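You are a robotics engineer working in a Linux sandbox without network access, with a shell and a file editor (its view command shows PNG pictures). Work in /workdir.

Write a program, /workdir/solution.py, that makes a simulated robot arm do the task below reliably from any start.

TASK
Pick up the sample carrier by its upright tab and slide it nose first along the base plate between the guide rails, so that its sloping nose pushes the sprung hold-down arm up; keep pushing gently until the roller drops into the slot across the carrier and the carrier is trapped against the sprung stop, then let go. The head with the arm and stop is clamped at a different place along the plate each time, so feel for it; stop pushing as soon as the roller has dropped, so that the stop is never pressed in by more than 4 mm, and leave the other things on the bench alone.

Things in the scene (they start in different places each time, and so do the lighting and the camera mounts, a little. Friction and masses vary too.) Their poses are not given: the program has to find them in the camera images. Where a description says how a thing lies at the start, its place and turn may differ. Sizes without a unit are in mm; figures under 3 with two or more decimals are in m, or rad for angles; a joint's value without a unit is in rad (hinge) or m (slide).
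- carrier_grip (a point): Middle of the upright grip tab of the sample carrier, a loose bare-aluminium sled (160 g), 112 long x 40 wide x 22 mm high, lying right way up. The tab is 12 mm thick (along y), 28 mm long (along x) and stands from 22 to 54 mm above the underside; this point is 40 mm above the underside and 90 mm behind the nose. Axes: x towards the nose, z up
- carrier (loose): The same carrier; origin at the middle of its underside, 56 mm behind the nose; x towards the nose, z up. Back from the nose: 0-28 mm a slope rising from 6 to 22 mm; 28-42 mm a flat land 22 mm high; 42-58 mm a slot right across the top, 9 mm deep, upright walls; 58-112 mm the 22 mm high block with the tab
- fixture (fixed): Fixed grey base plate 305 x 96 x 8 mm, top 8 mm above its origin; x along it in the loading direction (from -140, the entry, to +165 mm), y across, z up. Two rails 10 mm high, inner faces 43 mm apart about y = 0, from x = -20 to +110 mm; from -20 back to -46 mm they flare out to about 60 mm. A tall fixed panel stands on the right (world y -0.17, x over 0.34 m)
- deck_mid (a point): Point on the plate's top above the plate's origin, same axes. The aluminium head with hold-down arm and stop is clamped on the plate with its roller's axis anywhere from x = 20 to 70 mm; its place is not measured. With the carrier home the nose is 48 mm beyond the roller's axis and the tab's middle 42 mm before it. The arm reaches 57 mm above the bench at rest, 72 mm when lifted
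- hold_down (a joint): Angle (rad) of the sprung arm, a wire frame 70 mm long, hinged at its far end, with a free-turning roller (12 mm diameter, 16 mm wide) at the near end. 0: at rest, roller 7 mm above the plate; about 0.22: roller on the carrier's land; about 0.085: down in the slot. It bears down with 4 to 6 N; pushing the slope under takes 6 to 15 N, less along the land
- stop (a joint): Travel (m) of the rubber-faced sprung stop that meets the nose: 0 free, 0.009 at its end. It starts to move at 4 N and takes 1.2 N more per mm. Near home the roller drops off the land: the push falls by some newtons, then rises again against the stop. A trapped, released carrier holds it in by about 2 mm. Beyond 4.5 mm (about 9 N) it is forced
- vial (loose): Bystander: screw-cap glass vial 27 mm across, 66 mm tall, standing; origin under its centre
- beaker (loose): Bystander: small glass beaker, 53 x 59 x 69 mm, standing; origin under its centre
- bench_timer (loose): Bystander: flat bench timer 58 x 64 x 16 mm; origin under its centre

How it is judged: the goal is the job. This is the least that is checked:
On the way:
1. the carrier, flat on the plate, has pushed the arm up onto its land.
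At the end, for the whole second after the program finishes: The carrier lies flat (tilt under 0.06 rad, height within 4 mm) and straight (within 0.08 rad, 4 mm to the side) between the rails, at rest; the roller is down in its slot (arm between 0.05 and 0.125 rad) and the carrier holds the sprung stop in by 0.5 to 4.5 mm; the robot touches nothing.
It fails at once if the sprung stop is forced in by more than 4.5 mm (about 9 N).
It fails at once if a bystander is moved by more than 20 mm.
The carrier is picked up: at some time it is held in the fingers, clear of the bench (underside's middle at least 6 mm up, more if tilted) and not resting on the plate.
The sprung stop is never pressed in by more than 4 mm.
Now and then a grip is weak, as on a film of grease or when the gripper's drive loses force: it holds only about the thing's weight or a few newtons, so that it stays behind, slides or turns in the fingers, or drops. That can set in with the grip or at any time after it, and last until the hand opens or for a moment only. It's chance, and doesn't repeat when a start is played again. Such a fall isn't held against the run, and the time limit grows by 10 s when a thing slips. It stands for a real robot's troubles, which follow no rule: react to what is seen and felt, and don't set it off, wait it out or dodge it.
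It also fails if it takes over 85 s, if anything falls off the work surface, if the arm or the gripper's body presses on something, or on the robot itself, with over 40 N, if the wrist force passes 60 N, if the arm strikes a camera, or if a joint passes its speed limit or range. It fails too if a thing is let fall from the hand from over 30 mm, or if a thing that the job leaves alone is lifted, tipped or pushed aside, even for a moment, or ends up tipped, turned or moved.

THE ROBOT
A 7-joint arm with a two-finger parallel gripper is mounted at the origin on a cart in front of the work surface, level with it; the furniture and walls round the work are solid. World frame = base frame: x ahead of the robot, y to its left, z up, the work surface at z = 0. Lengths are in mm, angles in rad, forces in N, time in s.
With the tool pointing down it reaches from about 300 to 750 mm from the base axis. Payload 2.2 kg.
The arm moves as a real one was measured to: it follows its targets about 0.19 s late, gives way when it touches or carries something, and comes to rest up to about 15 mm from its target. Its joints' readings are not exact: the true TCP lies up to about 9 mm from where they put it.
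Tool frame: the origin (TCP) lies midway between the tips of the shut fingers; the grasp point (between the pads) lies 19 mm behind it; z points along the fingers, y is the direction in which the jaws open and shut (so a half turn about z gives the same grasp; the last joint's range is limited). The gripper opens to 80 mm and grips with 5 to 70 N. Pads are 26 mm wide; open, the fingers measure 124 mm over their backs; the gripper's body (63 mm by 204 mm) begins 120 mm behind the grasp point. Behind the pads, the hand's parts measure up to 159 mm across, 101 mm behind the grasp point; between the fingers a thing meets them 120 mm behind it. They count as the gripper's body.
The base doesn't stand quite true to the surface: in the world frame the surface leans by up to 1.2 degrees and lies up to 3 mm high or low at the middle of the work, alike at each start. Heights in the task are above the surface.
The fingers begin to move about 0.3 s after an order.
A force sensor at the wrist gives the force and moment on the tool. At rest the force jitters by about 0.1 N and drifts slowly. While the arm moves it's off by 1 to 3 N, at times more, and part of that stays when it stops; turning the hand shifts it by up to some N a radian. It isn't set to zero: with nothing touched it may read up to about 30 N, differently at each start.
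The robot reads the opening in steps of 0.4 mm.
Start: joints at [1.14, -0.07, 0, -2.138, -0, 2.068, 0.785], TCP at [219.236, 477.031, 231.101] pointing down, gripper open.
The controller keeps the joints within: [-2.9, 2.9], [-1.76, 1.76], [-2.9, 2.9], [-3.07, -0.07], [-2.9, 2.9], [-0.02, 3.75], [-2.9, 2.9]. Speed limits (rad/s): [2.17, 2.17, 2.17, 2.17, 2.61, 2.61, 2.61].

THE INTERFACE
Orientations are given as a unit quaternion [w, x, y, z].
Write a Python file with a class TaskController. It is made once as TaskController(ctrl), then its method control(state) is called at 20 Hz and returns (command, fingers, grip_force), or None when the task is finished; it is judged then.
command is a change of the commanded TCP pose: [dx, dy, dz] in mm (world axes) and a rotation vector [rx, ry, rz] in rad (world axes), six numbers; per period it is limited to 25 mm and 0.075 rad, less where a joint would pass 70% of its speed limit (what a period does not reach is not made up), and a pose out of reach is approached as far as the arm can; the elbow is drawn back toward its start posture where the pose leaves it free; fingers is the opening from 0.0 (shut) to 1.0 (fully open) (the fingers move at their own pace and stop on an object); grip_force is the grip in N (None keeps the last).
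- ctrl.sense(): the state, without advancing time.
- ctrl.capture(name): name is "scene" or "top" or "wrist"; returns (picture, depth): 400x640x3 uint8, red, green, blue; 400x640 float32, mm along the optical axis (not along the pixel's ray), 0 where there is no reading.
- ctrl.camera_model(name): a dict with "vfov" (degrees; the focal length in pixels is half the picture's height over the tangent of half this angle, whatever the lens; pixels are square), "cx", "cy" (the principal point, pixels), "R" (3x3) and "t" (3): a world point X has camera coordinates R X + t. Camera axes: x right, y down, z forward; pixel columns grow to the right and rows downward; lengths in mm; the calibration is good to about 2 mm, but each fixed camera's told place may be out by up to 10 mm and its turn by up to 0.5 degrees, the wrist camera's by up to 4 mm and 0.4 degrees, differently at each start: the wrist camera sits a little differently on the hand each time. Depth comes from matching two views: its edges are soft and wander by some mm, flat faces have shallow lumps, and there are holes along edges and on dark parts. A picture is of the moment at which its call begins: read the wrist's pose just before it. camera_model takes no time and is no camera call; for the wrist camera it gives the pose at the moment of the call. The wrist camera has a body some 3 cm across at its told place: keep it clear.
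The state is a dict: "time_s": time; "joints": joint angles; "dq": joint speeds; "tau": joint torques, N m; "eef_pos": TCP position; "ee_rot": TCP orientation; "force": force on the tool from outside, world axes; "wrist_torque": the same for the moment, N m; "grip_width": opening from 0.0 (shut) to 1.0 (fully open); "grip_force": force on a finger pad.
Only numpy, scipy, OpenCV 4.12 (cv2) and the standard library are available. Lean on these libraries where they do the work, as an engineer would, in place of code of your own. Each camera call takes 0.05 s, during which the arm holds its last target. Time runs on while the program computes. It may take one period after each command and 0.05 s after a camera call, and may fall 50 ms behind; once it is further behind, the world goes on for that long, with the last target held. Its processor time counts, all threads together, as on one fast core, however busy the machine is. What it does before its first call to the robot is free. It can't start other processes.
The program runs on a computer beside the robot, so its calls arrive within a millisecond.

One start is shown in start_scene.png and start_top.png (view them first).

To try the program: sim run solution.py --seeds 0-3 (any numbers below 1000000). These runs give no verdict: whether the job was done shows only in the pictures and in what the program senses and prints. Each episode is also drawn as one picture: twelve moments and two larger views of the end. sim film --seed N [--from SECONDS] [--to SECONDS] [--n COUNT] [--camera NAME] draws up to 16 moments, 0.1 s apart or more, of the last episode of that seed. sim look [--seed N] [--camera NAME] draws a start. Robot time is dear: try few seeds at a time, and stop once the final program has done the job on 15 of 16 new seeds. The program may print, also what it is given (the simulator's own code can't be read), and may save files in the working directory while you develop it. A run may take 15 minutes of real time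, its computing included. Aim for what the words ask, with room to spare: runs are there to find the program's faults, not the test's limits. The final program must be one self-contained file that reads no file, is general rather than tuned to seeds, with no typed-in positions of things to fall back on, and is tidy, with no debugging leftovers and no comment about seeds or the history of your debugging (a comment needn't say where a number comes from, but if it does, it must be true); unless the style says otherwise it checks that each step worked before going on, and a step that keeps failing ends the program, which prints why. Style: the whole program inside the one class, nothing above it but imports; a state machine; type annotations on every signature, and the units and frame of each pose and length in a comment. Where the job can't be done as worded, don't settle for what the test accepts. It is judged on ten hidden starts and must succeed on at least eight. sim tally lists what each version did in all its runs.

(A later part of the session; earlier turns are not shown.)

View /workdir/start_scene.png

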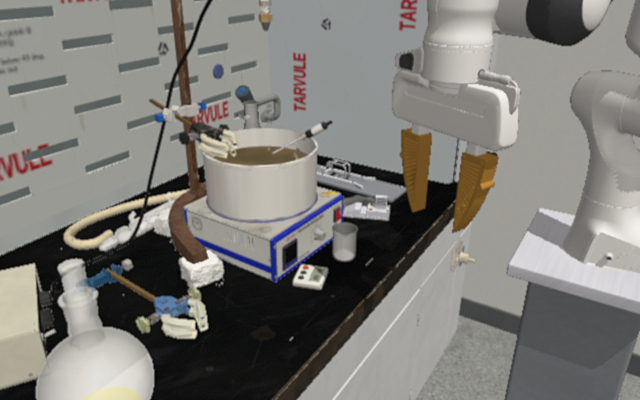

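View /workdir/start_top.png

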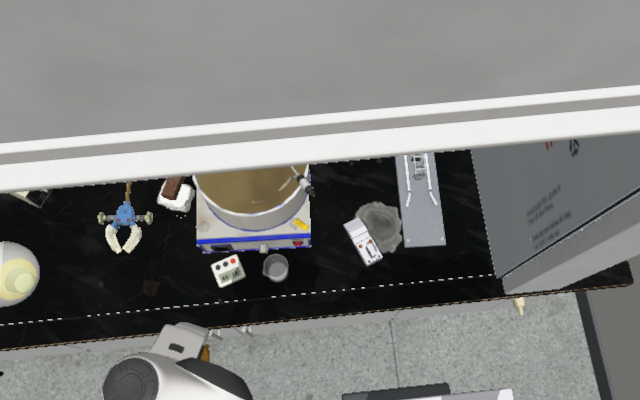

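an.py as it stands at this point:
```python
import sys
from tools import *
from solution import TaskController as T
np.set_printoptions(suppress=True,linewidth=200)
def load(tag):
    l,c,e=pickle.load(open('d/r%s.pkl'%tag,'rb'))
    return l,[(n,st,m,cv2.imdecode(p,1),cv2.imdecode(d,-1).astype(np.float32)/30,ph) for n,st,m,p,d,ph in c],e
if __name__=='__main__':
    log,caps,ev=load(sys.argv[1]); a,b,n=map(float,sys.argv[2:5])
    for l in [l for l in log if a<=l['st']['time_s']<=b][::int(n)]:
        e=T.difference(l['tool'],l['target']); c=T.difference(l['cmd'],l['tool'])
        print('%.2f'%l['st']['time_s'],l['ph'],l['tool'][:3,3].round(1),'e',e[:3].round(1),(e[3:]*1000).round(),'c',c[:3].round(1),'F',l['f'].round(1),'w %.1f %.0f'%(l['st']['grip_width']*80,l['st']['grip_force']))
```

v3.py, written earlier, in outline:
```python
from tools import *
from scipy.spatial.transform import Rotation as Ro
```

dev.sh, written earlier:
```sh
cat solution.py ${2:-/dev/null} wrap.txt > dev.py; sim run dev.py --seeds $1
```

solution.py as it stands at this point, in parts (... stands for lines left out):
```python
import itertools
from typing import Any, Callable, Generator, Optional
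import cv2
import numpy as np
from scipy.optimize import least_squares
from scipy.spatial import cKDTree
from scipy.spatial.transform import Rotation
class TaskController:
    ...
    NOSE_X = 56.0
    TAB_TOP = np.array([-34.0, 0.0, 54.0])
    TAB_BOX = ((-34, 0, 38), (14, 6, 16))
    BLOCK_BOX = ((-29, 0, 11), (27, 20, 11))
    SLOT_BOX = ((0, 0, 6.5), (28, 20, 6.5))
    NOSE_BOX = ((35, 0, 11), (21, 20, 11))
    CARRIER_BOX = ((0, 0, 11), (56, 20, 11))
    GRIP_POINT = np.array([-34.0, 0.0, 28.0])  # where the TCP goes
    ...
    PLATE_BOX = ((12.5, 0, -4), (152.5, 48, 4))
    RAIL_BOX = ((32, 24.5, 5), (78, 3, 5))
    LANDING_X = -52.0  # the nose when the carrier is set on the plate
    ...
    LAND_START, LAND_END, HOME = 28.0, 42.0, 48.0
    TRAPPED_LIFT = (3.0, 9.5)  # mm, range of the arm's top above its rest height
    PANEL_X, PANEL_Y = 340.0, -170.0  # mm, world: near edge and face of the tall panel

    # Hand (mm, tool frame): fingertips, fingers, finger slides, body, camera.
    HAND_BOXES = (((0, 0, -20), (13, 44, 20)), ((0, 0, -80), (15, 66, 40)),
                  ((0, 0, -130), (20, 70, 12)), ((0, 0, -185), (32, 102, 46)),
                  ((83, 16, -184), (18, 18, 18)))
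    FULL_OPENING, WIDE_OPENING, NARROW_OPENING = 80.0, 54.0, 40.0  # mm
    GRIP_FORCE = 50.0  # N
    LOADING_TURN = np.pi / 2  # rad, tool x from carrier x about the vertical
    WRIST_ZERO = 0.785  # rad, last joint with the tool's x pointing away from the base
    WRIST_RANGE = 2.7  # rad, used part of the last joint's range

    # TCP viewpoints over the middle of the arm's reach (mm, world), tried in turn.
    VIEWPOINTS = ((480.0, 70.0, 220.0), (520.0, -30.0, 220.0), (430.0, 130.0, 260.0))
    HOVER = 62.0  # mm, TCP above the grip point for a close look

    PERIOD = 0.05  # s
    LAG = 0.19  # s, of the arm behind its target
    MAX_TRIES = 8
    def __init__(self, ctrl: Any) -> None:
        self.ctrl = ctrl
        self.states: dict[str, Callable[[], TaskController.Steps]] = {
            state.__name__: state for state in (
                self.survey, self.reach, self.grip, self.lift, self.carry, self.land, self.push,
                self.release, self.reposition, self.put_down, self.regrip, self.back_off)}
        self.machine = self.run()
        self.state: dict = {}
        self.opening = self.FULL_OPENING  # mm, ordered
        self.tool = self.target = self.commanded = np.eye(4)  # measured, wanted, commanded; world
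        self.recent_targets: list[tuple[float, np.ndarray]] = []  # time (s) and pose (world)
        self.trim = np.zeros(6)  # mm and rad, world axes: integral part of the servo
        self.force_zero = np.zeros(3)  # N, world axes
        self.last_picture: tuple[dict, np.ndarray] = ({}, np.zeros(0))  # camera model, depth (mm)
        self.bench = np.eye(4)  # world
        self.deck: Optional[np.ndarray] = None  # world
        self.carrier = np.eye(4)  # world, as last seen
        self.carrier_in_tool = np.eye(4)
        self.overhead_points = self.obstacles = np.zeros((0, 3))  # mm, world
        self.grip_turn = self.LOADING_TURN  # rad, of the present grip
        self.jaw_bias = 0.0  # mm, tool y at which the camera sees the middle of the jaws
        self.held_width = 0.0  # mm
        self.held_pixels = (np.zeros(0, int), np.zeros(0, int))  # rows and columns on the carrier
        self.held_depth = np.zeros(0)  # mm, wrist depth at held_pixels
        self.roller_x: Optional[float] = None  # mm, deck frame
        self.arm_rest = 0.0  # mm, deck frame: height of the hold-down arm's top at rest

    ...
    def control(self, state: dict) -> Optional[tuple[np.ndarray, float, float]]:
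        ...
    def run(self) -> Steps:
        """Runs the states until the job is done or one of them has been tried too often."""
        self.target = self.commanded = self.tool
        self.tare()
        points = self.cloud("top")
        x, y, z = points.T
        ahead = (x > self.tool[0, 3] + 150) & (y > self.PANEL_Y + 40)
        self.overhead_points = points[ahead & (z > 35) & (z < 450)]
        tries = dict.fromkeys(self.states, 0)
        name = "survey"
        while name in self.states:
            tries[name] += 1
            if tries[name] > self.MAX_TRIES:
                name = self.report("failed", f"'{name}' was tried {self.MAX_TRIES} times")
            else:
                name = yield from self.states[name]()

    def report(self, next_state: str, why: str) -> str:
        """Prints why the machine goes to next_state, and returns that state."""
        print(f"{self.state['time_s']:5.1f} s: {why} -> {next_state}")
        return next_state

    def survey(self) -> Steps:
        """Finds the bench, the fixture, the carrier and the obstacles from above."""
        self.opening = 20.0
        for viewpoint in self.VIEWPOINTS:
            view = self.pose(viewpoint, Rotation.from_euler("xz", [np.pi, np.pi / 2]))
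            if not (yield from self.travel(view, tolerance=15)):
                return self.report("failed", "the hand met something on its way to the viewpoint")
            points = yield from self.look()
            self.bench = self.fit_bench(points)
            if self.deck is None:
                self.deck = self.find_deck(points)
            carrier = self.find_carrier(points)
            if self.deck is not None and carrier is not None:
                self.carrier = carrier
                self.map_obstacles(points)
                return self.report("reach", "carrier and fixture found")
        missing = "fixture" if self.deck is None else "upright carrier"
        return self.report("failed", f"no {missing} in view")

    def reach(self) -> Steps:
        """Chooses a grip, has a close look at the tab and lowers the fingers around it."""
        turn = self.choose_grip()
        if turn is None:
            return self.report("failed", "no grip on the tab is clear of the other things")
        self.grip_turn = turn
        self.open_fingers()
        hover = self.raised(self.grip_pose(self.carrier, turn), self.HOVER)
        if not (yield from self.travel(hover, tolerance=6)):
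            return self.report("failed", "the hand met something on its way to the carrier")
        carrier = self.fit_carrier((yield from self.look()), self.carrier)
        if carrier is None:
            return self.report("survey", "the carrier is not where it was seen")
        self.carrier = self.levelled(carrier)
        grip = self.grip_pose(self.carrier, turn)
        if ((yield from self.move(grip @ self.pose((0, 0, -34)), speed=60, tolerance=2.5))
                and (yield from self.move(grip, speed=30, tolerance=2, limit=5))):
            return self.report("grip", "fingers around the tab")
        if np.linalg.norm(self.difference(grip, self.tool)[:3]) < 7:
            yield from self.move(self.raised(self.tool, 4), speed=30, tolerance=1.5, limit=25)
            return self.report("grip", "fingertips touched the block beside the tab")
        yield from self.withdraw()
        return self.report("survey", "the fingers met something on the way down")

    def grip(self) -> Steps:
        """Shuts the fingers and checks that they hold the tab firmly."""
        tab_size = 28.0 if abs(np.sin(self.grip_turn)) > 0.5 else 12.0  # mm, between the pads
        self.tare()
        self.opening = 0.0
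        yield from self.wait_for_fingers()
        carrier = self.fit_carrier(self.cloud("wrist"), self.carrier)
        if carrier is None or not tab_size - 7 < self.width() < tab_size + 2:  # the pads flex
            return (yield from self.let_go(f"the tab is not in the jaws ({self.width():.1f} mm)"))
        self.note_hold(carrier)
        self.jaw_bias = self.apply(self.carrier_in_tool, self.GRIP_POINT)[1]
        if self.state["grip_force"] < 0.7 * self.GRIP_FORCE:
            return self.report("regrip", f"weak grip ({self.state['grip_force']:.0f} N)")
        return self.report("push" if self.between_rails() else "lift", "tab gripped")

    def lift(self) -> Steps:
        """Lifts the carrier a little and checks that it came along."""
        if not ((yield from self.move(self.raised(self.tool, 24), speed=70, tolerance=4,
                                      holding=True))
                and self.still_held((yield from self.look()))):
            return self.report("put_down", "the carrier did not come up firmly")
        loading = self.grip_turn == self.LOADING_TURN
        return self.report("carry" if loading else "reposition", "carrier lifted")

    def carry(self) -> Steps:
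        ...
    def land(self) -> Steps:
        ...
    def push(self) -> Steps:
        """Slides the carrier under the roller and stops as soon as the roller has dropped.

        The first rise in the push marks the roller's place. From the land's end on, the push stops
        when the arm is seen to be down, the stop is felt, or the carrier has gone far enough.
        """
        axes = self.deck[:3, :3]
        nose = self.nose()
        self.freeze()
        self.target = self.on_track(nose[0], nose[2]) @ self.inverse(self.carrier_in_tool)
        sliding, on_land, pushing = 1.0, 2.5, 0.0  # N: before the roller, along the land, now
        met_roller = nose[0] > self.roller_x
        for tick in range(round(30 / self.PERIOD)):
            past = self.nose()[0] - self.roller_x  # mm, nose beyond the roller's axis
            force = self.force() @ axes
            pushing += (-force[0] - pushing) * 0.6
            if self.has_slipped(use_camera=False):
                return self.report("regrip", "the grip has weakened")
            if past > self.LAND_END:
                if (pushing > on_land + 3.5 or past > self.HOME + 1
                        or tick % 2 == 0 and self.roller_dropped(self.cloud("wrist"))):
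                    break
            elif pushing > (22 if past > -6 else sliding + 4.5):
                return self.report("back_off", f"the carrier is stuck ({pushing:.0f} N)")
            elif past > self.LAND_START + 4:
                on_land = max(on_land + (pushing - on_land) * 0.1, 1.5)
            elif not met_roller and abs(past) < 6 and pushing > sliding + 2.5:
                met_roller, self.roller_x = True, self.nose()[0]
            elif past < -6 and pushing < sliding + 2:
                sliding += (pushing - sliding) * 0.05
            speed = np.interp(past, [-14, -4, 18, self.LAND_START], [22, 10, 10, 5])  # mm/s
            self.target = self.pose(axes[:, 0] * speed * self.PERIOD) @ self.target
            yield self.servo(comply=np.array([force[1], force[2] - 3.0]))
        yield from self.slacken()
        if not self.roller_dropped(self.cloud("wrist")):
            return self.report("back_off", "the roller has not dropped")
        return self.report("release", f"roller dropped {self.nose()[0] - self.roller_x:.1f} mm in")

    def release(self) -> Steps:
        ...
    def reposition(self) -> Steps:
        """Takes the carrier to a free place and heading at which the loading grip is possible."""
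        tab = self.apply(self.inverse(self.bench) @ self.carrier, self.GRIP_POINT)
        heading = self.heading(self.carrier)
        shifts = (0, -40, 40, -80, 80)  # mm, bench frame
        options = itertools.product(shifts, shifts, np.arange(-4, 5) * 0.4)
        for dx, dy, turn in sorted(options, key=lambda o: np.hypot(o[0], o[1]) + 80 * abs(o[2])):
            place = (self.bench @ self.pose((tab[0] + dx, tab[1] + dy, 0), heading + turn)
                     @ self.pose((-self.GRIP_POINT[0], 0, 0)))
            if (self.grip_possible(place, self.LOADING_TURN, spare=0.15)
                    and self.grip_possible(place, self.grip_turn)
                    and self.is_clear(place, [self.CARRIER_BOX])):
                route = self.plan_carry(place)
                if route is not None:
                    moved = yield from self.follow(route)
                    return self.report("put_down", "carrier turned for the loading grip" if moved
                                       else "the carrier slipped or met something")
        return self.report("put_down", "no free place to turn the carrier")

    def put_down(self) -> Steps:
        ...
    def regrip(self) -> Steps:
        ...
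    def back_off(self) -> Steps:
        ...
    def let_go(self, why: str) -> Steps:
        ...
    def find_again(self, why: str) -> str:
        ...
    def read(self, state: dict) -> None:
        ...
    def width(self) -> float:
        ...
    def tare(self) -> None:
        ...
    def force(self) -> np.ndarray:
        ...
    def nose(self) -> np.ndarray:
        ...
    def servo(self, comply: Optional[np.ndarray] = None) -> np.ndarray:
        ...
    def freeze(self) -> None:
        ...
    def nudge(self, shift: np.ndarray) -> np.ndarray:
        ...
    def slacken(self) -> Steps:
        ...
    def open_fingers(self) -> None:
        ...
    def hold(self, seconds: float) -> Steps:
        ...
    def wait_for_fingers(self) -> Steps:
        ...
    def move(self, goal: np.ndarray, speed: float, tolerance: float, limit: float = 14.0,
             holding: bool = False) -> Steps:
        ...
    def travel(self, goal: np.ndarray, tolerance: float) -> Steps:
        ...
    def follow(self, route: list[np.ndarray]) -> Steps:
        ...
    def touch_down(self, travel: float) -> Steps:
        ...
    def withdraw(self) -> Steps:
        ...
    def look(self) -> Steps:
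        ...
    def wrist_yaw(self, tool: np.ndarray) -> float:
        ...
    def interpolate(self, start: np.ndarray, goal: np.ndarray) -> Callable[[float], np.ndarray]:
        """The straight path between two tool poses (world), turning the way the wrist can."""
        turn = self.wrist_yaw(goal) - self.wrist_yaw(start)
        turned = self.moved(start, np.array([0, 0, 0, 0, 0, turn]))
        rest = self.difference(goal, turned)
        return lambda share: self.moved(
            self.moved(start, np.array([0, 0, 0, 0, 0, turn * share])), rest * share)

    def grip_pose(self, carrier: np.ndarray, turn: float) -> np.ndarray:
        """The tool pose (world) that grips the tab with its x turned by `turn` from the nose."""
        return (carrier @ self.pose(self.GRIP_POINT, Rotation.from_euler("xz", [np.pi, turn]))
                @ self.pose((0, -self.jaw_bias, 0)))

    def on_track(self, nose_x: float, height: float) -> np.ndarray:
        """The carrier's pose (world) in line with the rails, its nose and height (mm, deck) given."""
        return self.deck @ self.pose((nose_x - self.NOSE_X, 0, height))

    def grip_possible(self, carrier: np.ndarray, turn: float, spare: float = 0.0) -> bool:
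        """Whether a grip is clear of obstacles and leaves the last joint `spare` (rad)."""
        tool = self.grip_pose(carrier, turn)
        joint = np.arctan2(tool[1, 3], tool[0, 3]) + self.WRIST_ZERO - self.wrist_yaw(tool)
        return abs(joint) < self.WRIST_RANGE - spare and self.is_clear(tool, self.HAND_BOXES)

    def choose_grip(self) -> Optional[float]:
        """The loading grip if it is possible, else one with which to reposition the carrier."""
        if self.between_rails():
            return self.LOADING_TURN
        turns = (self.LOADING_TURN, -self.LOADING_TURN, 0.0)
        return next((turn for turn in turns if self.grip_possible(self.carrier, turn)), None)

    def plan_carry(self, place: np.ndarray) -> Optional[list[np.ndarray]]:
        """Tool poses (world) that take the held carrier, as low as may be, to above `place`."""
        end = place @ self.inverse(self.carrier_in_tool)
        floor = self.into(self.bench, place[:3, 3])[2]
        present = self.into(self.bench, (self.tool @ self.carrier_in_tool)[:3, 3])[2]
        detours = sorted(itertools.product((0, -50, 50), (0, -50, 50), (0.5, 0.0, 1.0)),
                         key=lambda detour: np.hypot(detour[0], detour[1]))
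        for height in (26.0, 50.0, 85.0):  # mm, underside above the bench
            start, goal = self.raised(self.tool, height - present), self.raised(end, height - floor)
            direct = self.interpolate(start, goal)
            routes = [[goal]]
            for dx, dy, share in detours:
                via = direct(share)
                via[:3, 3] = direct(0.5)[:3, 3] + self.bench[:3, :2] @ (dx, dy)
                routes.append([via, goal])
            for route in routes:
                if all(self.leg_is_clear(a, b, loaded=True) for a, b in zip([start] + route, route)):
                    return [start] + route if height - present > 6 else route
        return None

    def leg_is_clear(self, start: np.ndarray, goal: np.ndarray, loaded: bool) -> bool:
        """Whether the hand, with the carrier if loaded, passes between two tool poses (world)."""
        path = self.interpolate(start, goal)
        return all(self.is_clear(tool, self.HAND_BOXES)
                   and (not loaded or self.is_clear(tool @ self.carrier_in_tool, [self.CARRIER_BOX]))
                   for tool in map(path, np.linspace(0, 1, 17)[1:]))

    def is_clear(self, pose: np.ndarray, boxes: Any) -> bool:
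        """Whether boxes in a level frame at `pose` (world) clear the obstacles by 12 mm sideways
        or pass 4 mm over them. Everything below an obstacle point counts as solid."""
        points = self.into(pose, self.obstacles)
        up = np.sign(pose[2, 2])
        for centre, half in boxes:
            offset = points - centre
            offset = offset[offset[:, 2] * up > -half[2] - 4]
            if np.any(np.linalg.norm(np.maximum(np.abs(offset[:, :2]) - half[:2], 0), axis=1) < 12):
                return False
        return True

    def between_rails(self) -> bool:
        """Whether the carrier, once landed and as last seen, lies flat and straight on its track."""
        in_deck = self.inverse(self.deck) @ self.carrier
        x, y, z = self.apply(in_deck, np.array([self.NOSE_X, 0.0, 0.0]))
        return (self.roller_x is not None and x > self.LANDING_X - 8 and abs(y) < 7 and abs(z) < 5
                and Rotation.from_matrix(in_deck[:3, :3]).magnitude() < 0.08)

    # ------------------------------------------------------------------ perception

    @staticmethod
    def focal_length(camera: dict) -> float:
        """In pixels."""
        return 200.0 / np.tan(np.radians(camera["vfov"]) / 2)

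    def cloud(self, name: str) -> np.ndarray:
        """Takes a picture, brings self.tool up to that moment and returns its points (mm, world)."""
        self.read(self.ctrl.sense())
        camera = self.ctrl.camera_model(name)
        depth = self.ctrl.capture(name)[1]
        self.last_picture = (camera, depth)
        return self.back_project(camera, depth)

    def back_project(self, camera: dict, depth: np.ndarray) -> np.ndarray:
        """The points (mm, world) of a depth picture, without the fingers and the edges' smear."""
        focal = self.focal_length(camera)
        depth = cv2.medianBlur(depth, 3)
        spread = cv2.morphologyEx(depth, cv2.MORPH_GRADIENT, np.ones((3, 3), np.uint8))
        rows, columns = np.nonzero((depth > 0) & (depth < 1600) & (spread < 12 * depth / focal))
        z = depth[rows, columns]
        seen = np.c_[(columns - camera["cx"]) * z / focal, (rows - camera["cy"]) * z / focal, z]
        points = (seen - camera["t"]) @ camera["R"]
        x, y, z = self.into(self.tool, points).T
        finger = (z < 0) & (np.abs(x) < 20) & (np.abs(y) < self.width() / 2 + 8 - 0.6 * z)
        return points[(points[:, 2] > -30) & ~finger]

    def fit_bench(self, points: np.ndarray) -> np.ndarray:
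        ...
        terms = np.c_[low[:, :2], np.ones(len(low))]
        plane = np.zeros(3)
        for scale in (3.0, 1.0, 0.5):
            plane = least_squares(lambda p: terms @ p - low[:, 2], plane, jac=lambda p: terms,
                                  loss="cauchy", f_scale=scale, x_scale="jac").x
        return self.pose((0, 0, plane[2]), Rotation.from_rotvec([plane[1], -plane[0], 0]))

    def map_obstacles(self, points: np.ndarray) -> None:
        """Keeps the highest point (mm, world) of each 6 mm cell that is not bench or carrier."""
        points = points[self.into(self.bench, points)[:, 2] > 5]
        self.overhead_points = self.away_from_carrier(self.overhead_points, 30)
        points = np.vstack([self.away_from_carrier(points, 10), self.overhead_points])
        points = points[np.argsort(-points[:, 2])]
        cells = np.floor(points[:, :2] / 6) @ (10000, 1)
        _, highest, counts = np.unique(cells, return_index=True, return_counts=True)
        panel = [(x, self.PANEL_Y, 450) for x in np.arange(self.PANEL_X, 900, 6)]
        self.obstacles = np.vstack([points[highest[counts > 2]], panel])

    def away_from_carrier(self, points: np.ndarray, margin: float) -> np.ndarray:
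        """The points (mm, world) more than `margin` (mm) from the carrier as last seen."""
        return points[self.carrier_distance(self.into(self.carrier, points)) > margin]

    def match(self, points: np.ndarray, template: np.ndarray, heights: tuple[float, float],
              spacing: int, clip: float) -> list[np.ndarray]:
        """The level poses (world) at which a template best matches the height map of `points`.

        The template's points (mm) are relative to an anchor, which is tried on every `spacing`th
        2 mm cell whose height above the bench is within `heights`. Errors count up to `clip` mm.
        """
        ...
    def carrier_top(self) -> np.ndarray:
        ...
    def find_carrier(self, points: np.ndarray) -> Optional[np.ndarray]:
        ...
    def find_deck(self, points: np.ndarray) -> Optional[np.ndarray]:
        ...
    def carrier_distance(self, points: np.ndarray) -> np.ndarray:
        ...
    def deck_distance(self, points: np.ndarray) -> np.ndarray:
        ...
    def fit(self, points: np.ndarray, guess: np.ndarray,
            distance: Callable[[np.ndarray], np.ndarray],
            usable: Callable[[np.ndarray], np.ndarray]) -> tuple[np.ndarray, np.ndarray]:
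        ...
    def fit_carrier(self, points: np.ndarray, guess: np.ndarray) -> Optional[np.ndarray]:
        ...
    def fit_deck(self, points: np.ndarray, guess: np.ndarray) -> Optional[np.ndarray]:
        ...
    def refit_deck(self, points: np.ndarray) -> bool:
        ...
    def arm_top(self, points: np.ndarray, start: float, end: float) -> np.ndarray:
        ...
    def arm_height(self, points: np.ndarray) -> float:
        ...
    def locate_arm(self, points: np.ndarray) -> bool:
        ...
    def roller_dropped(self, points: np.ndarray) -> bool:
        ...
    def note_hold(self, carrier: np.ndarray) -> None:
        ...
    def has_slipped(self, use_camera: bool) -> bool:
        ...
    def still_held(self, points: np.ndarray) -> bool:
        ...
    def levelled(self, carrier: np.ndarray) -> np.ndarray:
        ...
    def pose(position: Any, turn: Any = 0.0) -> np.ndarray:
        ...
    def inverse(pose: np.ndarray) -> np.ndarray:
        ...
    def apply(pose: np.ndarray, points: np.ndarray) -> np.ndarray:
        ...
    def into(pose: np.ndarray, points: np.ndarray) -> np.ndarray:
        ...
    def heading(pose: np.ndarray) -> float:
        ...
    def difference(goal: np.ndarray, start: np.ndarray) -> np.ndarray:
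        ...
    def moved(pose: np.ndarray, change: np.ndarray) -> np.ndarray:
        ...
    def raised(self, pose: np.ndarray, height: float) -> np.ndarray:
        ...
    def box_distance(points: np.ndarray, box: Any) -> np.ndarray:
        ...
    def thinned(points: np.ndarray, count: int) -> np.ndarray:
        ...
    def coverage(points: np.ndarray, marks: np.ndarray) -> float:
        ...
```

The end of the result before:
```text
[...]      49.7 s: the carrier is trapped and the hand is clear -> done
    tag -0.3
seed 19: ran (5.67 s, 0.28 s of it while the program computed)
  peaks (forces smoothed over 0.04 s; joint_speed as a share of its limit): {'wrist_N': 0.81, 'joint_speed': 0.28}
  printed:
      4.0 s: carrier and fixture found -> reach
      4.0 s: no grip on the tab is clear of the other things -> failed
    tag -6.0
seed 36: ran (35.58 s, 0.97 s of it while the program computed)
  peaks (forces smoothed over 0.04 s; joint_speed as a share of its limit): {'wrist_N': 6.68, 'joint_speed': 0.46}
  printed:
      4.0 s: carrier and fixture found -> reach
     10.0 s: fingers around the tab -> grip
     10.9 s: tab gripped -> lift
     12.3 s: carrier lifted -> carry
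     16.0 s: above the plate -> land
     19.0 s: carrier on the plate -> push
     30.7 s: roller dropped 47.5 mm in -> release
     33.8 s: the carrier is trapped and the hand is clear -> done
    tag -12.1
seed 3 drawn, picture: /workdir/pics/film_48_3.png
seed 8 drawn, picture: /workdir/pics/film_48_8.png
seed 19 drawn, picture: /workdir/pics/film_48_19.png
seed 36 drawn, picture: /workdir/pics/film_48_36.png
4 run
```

```bash
cd /workdir; python3 push.py +6.8 -0.3 -12.1; cat > ob.py <<'E'
from an import *
from v3 import plot
log,caps,ev=load(sys.argv[1]); e=ev[0]; O=e['obst']; C=cm(O[:,2][None],0,320)[0][:,::-1]
t=T(None); t.obstacles=O; t.deck=e['deck']
I=plot(np.c_[-O[:,1],O[:,0]],C,-400,200,330,800,s=2.5)
def box(P,b,col):
    c,h=b; Q=T.apply(P,np.array([np.array(c)+np.array(h)*(a,b,0) for a,b in((1,1),(1,-1),(-1,-1),(-1,1))],float)); cv2.polylines(I,[np.c_[(-Q[:,1]+400)*2.5,(800-Q[:,0])*2.5].astype(np.int32)],True,col)
box(e['carrier'],T.CARRIER_BOX,(255,255,255))
for turn,col in ((np.pi/2,(0,255,0)),(-np.pi/2,(255,0,255)),(0,(0,255,255))):
    g=t.grip_pose(e['carrier'],turn); print(turn,[t.is_clear(g,[b]) for b in T.HAND_BOXES],t.grip_possible(e['carrier'],turn))
    for b in T.HAND_BOXES[3:]: box(g,b,col)
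cv2.imwrite('b.png',I)
E
python3 ob.py -6.0
```

View /workdir/a.png

View /workdir/b.png

```text
seen roller 24.164527397262052
+6.8 roller 23.7 rest 46.6
[[ 45.426  58.537 444.     45.335  28.2    -0.209   0.831  -0.009   0.003   0.002]
 [ 47.57   52.528 346.     47.359  28.35   -0.159   0.899  -0.009   0.001   0.001]
 [ 47.438  52.579 363.     47.122  28.7    -0.333   0.893  -0.01    0.001  -0.002]
 [ 46.389  52.218 208.     46.269  31.8    -1.977   0.798  -0.008  -0.002   0.004]]
seen roller 61.81231628912904
-0.3 roller 62.2 rest 46.4
[[ 46.245  56.382 482.     46.004  46.067  -0.916  -0.005  -0.014   0.002  -0.003]
 [ 47.411  51.615 402.     46.842  46.217  -0.615  -0.098  -0.004  -0.001  -0.001]
 [ 47.407  51.564 439.     47.076  46.567  -0.725  -0.035  -0.009   0.001  -0.002]
 [ 46.497  51.223 190.     46.811  49.667  -2.885   0.311  -0.015  -0.006  -0.004]]
seen roller 53.33551061196335
-12.1 roller 53.3 rest 46.6
[[ 45.904  57.609 464.     45.59   30.208  -0.957   0.45   -0.009   0.     -0.007]
 [ 47.452  51.975 375.     47.064  30.358  -0.766   0.446  -0.003  -0.001  -0.004]
 [ 47.452  51.954 401.     47.096  30.708  -0.776   0.462  -0.005  -0.003  -0.008]
 [ 46.031  51.781 268.     46.769  33.808  -2.691   0.604  -0.012  -0.003  -0.011]]
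1.5707963267948966 [True, False, False, False, True] False
-1.5707963267948966 [True, False, False, False, True] False
0 [True, True, True, True, True] False
```

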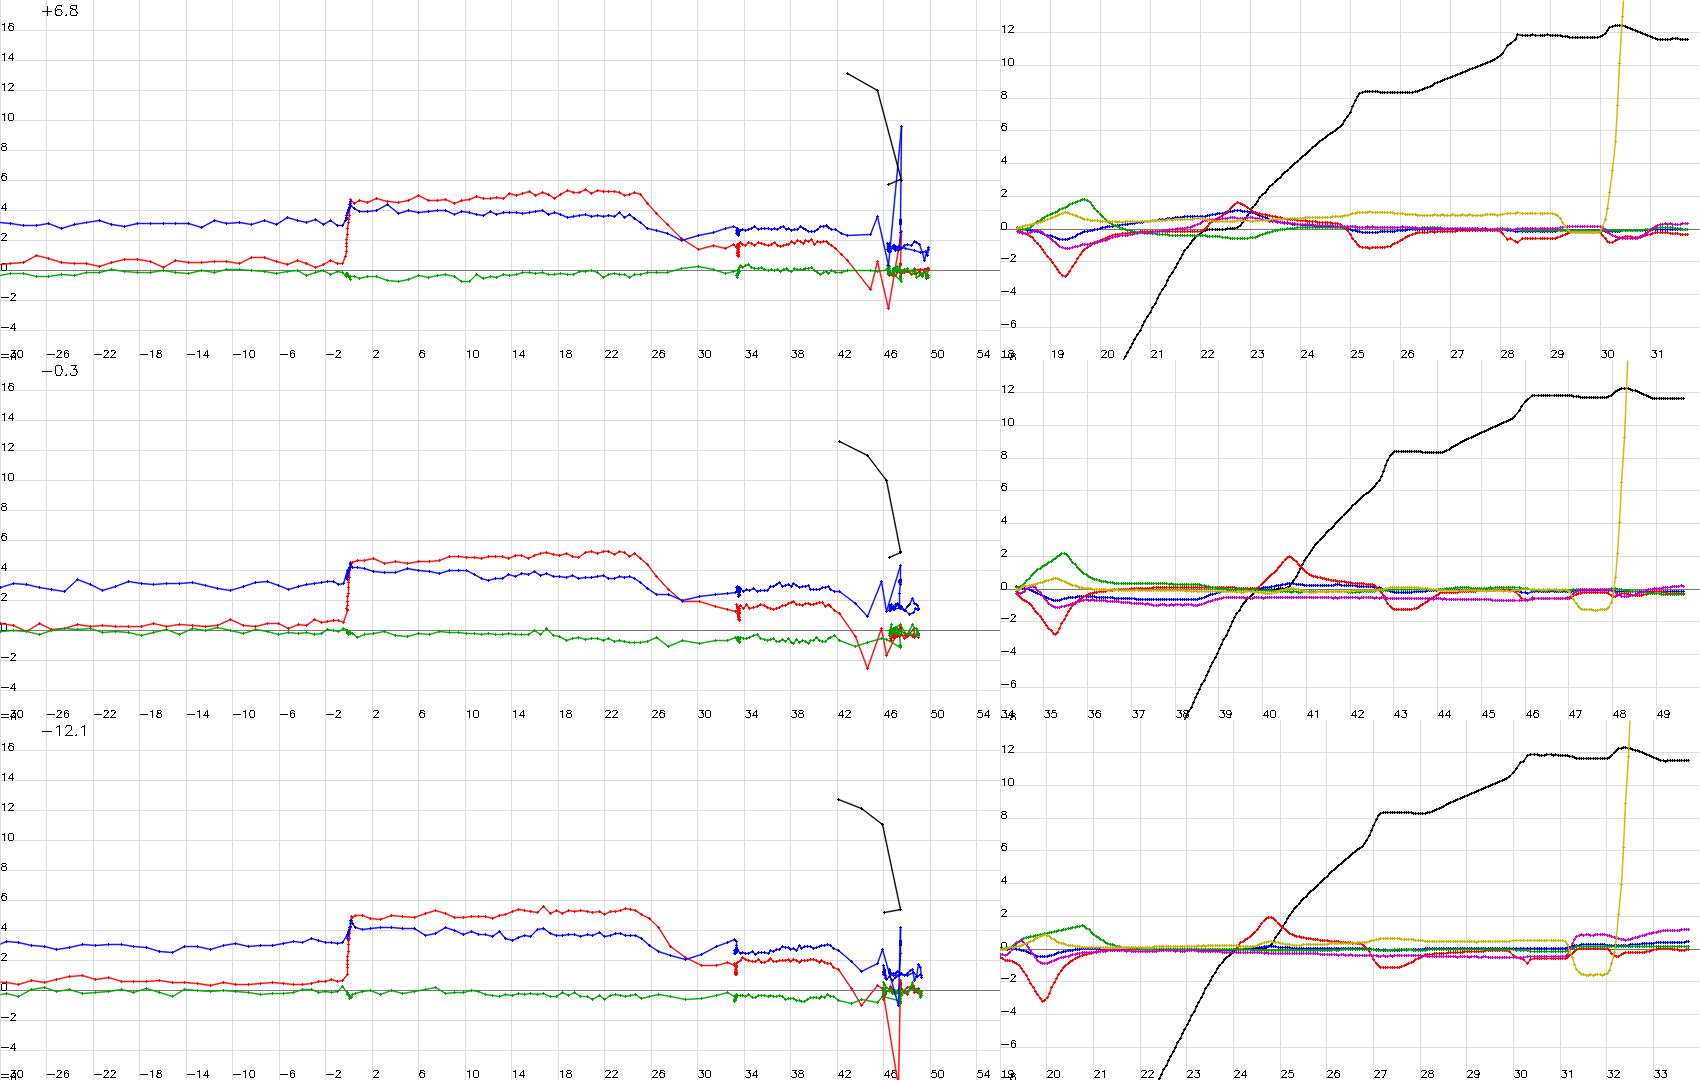

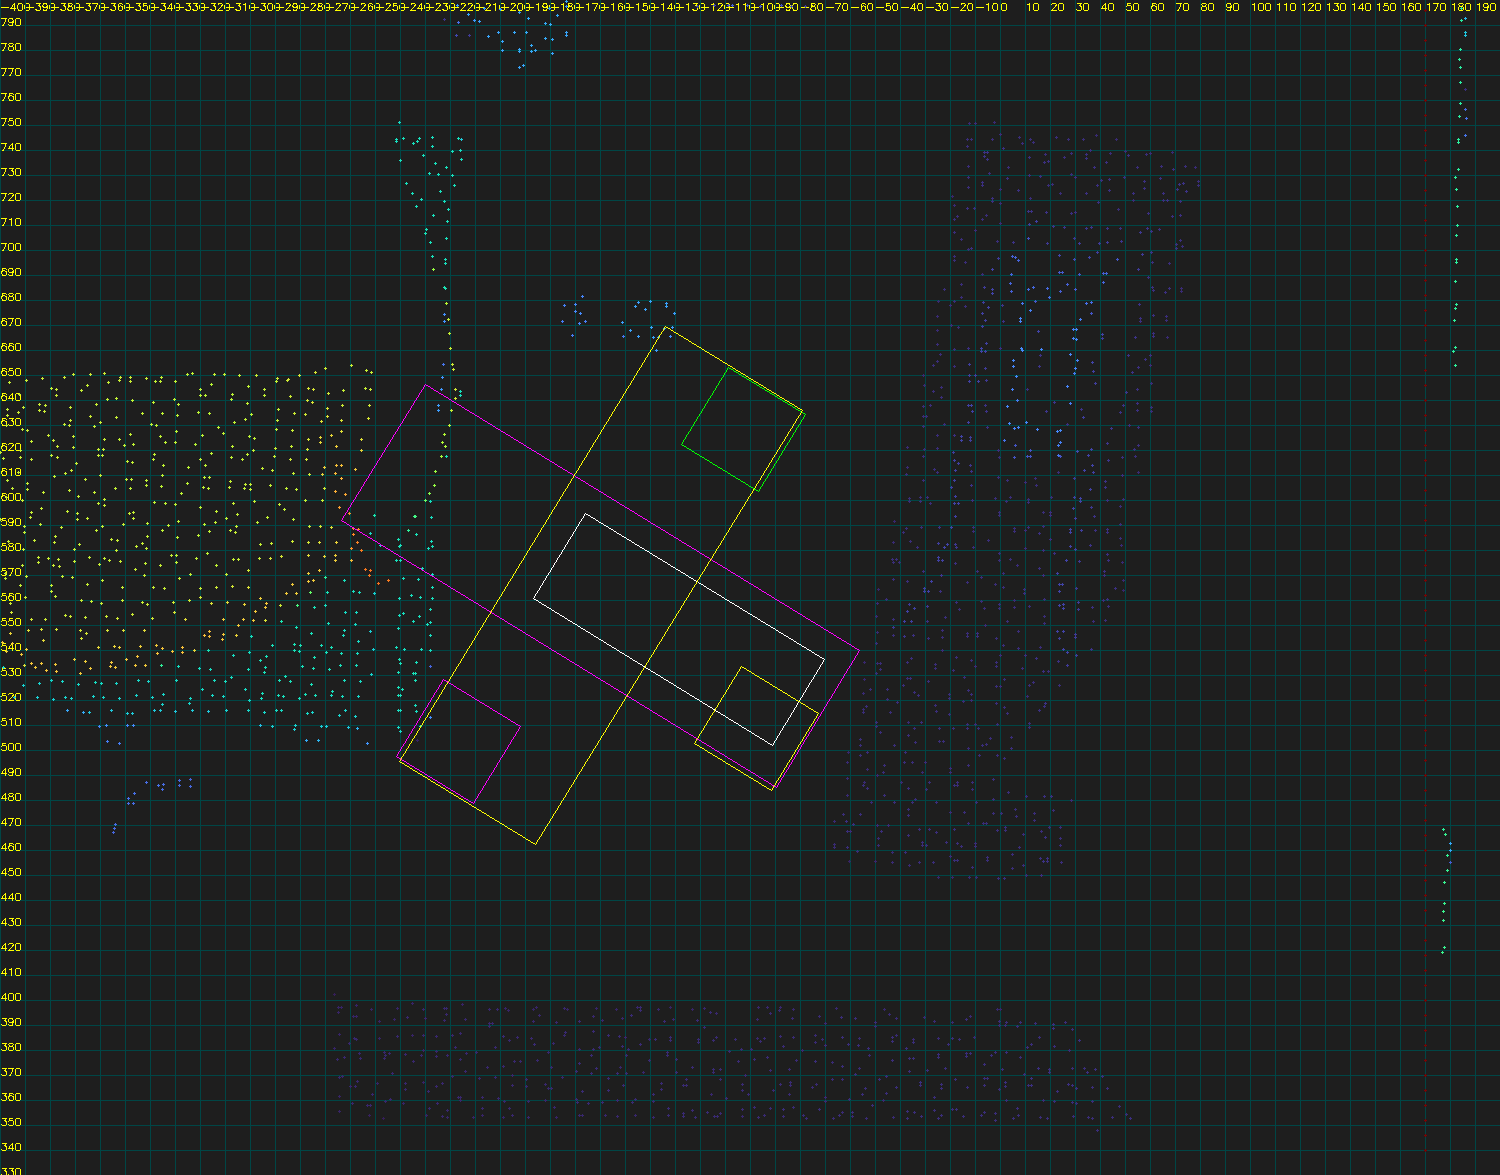

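```bash
cd /workdir; python3 - <<'E'
s=open('solution.py').read()
def rep(a,b):
    global s
    assert s.count(a)==1,a
    s=s.replace(a,b)
def between(a,b,new):
    global s
    i=s.index(a); j=s.index(b,i); s=s[:i]+new+s[j:]
rep('''    LOADING_TURN = np.pi / 2  # rad, tool x from carrier x about the vertical
''','')
rep("WRIST_RANGE = 2.7 ","WRIST_RANGE = 2.75 ")
between('    # TCP viewpoints','    HOVER =','''    # A grip is (turn, lean) in rad: the tool's x from the nose about the carrier's z, and the hand's
    # lean towards its camera. The other grips only serve to move the carrier to a better place;
    # those that are askew turn it on the bench as the fingers shut.
    LOADING_GRIP = (np.pi / 2, 0.0)
    OTHER_GRIPS = ((-np.pi / 2, 0.0), (0.0, 0.0), (0.0, 0.3), (0.2, 0.3), (-0.2, 0.3),
                   (0.3, 0.3), (-0.3, 0.3), (0.42, 0.3), (-0.42, 0.3))

    # TCP viewpoints (mm, world): one on the way in, then those over the middle of the arm's reach.
    SCOUT_POINT = (430.0, 190.0, 290.0)
    VIEWPOINTS = ((480.0, 70.0, 220.0), (520.0, -30.0, 220.0), (430.0, 130.0, 260.0))
''')
rep('''                self.survey, self.reach, self.grip, self.lift, self.carry, self.land, self.push,
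                self.release, self.reposition''','''                self.scout, self.survey, self.reach, self.grip, self.lift, self.carry, self.land,
                self.push, self.release, self.reposition''')
rep("self.overhead_points = self.obstacles","self.scouted = self.obstacles")
rep("        self.grip_turn = self.LOADING_TURN  # rad, of the present grip\n","        self.chosen_grip = self.LOADING_GRIP\n")
between('        points = self.cloud("top")','        tries = dict','')
rep('name = "survey"','name = "scout"')
rep('''    def survey(self) -> Steps:
        """Finds the bench, the fixture, the carrier and the obstacles from above."""
''','''    def scout(self) -> Steps:
        """Records, on the way in, the things that stand to the left of the work."""
        self.opening = 20.0
        if not (yield from self.travel(self.view_pose(self.SCOUT_POINT), tolerance=20)):
            return self.report("failed", "the hand met something on its way in")
        self.scouted = yield from self.look()
        return self.report("survey", "surroundings recorded")

    def survey(self) -> Steps:
        """Finds the bench, the fixture, the carrier and the obstacles from above."""
''')
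rep('''            view = self.pose(viewpoint, Rotation.from_euler("xz", [np.pi, np.pi / 2]))
            if not (yield from self.travel(view, tolerance=15)):''','''            if not (yield from self.travel(self.view_pose(viewpoint), tolerance=15)):''')
rep('''        turn = self.choose_grip()
        if turn is None:''','''        choice = self.choose_grip()
        if choice is None:''')
rep("self.grip_turn = turn","self.chosen_grip = choice")
rep("self.raised(self.grip_pose(self.carrier, turn), self.HOVER)","self.raised(self.grip_pose(self.carrier, choice), self.HOVER)")
rep("grip = self.grip_pose(self.carrier, turn)","grip = self.grip_pose(self.carrier, choice)")
rep("abs(np.sin(self.grip_turn)) > 0.5","abs(self.chosen_grip[0]) > 1")
rep('''        carrier = self.fit_carrier(self.cloud("wrist"), self.carrier)
        if carrier is None or not tab''','''        carrier = self.fit_carrier(self.cloud(), self.squared(self.carrier, self.chosen_grip))
        if carrier is None or not tab''')
rep('''        self.jaw_bias = self.apply(self.carrier_in_tool, self.GRIP_POINT)[1]
''','''        self.chosen_grip = (self.square_turn(self.chosen_grip[0]), self.chosen_grip[1])
        self.jaw_bias = self.apply(self.carrier_in_tool, self.GRIP_POINT)[1]
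''')
rep("self.grip_turn == self.LOADING_TURN","self.chosen_grip == self.LOADING_GRIP")
rep('''            if (self.grip_possible(place, self.LOADING_TURN, spare=0.15)
                    and self.grip_possible(place, self.grip_turn)
''','''            if (self.can_reach(self.grip_pose(place, self.LOADING_GRIP), spare=0.15)
                    and self.can_reach(self.grip_pose(place, self.chosen_grip))
''')
between('    def grip_pose(','    def on_track(','''    def view_pose(self, point: Any) -> np.ndarray:
        """The tool pose (world) at a point (mm, world), pointing down with the camera on the left."""
        return self.pose(point, Rotation.from_euler("xz", [np.pi, np.pi / 2]))

    def grip_pose(self, carrier: np.ndarray, grip: tuple[float, float]) -> np.ndarray:
        """The tool pose (world) for a grip on the carrier (world)."""
        turn, lean = grip
        tips = self.GRIP_POINT + (0, 0, 10 * lean)  # a leaning fingertip's corner dips
        return (carrier @ self.pose(tips, Rotation.from_euler("xyz", [np.pi, lean, turn]))
                @ self.pose((0, -self.jaw_bias, 0)))

    @staticmethod
    def square_turn(turn: float) -> float:
        """The nearest multiple of a quarter turn (rad)."""
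        return round(turn / (np.pi / 2)) * np.pi / 2

    def squared(self, carrier: np.ndarray, grip: tuple[float, float]) -> np.ndarray:
        """The carrier's pose (world) once the shutting fingers have turned its tab square to them."""
        skew = grip[0] - self.square_turn(grip[0])
        return carrier @ self.pose(self.GRIP_POINT, skew) @ self.pose(-self.GRIP_POINT)

''')
between('    def grip_possible(','    def plan_carry(','''    def can_reach(self, tool: np.ndarray, spare: float = 0.0) -> bool:
        """Whether the hand can come down to a pose (world) with `spare` (rad) left in its wrist."""
        joint = np.arctan2(tool[1, 3], tool[0, 3]) + self.WRIST_ZERO - self.wrist_yaw(tool)
        return abs(joint) < self.WRIST_RANGE - spare and all(
            self.is_clear(self.raised(tool, height), self.HAND_BOXES) for height in (0, self.HOVER))

    def choose_grip(self) -> Optional[tuple[float, float]]:
        """The loading grip if it is possible, else one with which to reposition the carrier."""
        if self.between_rails() or self.can_reach(self.grip_pose(self.carrier, self.LOADING_GRIP)):
            return self.LOADING_GRIP
        for grip in self.OTHER_GRIPS:
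            lifted = self.raised(self.squared(self.carrier, grip), 24)
            if (self.can_reach(self.grip_pose(self.carrier, grip))
                    and self.is_clear(lifted, [self.CARRIER_BOX])):
                return grip
        return None

''')
between('    def is_clear(','    def between_rails(','''    def is_clear(self, pose: np.ndarray, boxes: Any) -> bool:
        """Whether boxes (mm) at a pose (world) clear the obstacles by 12 mm across or 4 mm in z."""
        near = np.all(np.abs(self.obstacles[:, :2] - pose[:2, 3]) < 190, axis=1)
        points = self.into(pose, self.obstacles[near])
        for centre, half in boxes:
            level = points[np.abs(points[:, 2] - centre[2]) < half[2] + 4]
            beyond = np.maximum(np.abs(level[:, :2] - centre[:2]) - half[:2], 0)
            if np.any(np.linalg.norm(beyond, axis=1) < 12):
                return False
        return True

''')
between('    def map_obstacles(','    def away_from_carrier(','''    def map_obstacles(self, points: np.ndarray) -> None:
        """Maps (mm, world) all that is neither bench nor carrier, solid to 60 mm below what is seen."""
        def per_cell(cloud: np.ndarray, least: int) -> np.ndarray:
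            """One point of each 6 mm cell above the bench that holds at least `least` points."""
            cloud = cloud[self.into(self.bench, cloud)[:, 2] > 5]
            cells = np.floor(cloud / 6) @ (1e6, 1e3, 1)
            _, first, counts = np.unique(cells, return_index=True, return_counts=True)
            return cloud[first[counts >= least]]

        seen = self.away_from_carrier(per_cell(np.vstack([self.scouted, points]), 3), 12)
        self.scouted = self.away_from_carrier(self.scouted, 12)
        solid = per_cell(np.vstack([seen - (0, 0, depth) for depth in (0, 20, 40, 60)]), 1)
        panel = [(x, self.PANEL_Y, z) for x in np.arange(self.PANEL_X, 900, 10)
                 for z in range(10, 450, 20)]
        self.obstacles = np.vstack([solid, panel])

''')
between('    def cloud(','    def back_project(','''    def cloud(self) -> np.ndarray:
        """Takes a wrist picture, brings self.tool up to that moment, returns points (mm, world)."""
        self.read(self.ctrl.sense())
        self.last_picture = (self.ctrl.camera_model("wrist"), self.ctrl.capture("wrist")[1])
        return self.back_project(*self.last_picture)

''')
s=s.replace('self.cloud("wrist")','self.cloud()')
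open('solution.py','w').write(s)
s=open('ob.py').read()
rep("e=ev[0]; O=e['obst'];","e=ev[1]; O=e['obst']; O=O[np.argsort(O[:,2])];")
rep("((np.pi/2,(0,255,0)),(-np.pi/2,(255,0,255)),(0,(0,255,255)))","(((np.pi/2,0),(0,255,0)),((.3,.3),(255,0,255)),((0,0),(0,255,255)))")
rep("t.grip_possible(e['carrier'],turn)","t.can_reach(g)")
open('ob.py','w').write(s)
E
bash dev.sh 19,35
```

```text
seed 19: ran (53.68 s, 1.38 s of it while the program computed)
  peaks (forces smoothed over 0.04 s; joint_speed as a share of its limit): {'wrist_N': 5.61, 'joint_speed': 0.51}
  printed:
      2.7 s: surroundings recorded -> survey
      4.5 s: carrier and fixture found -> reach
     12.4 s: fingers around the tab -> grip
     13.4 s: tab gripped -> lift
     14.8 s: carrier lifted -> reposition
     16.5 s: carrier turned for the loading grip -> put_down
     21.8 s: carrier put down -> reach
     30.5 s: fingers around the tab -> grip
     31.4 s: tab gripped -> lift
     32.5 s: carrier lifted -> carry
     35.2 s: above the plate -> land
     37.8 s: carrier on the plate -> push
     48.7 s: roller dropped 47.5 mm in -> release
     51.8 s: the carrier is trapped and the hand is clear -> done
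    tag -6.0
seed 35: ran (6.22 s, 0.42 s of it while the program computed)
  peaks (forces smoothed over 0.04 s; joint_speed as a share of its limit): {'wrist_N': 0.79, 'joint_speed': 0.25}
  printed:
      2.7 s: surroundings recorded -> survey
      4.5 s: carrier and fixture found -> reach
      4.5 s: no grip on the tab is clear of the other things -> failed
    tag -8.6
seed 19 drawn, picture: /workdir/pics/film_50_19.png
seed 35 drawn, picture: /workdir/pics/film_50_35.png
2 run
```

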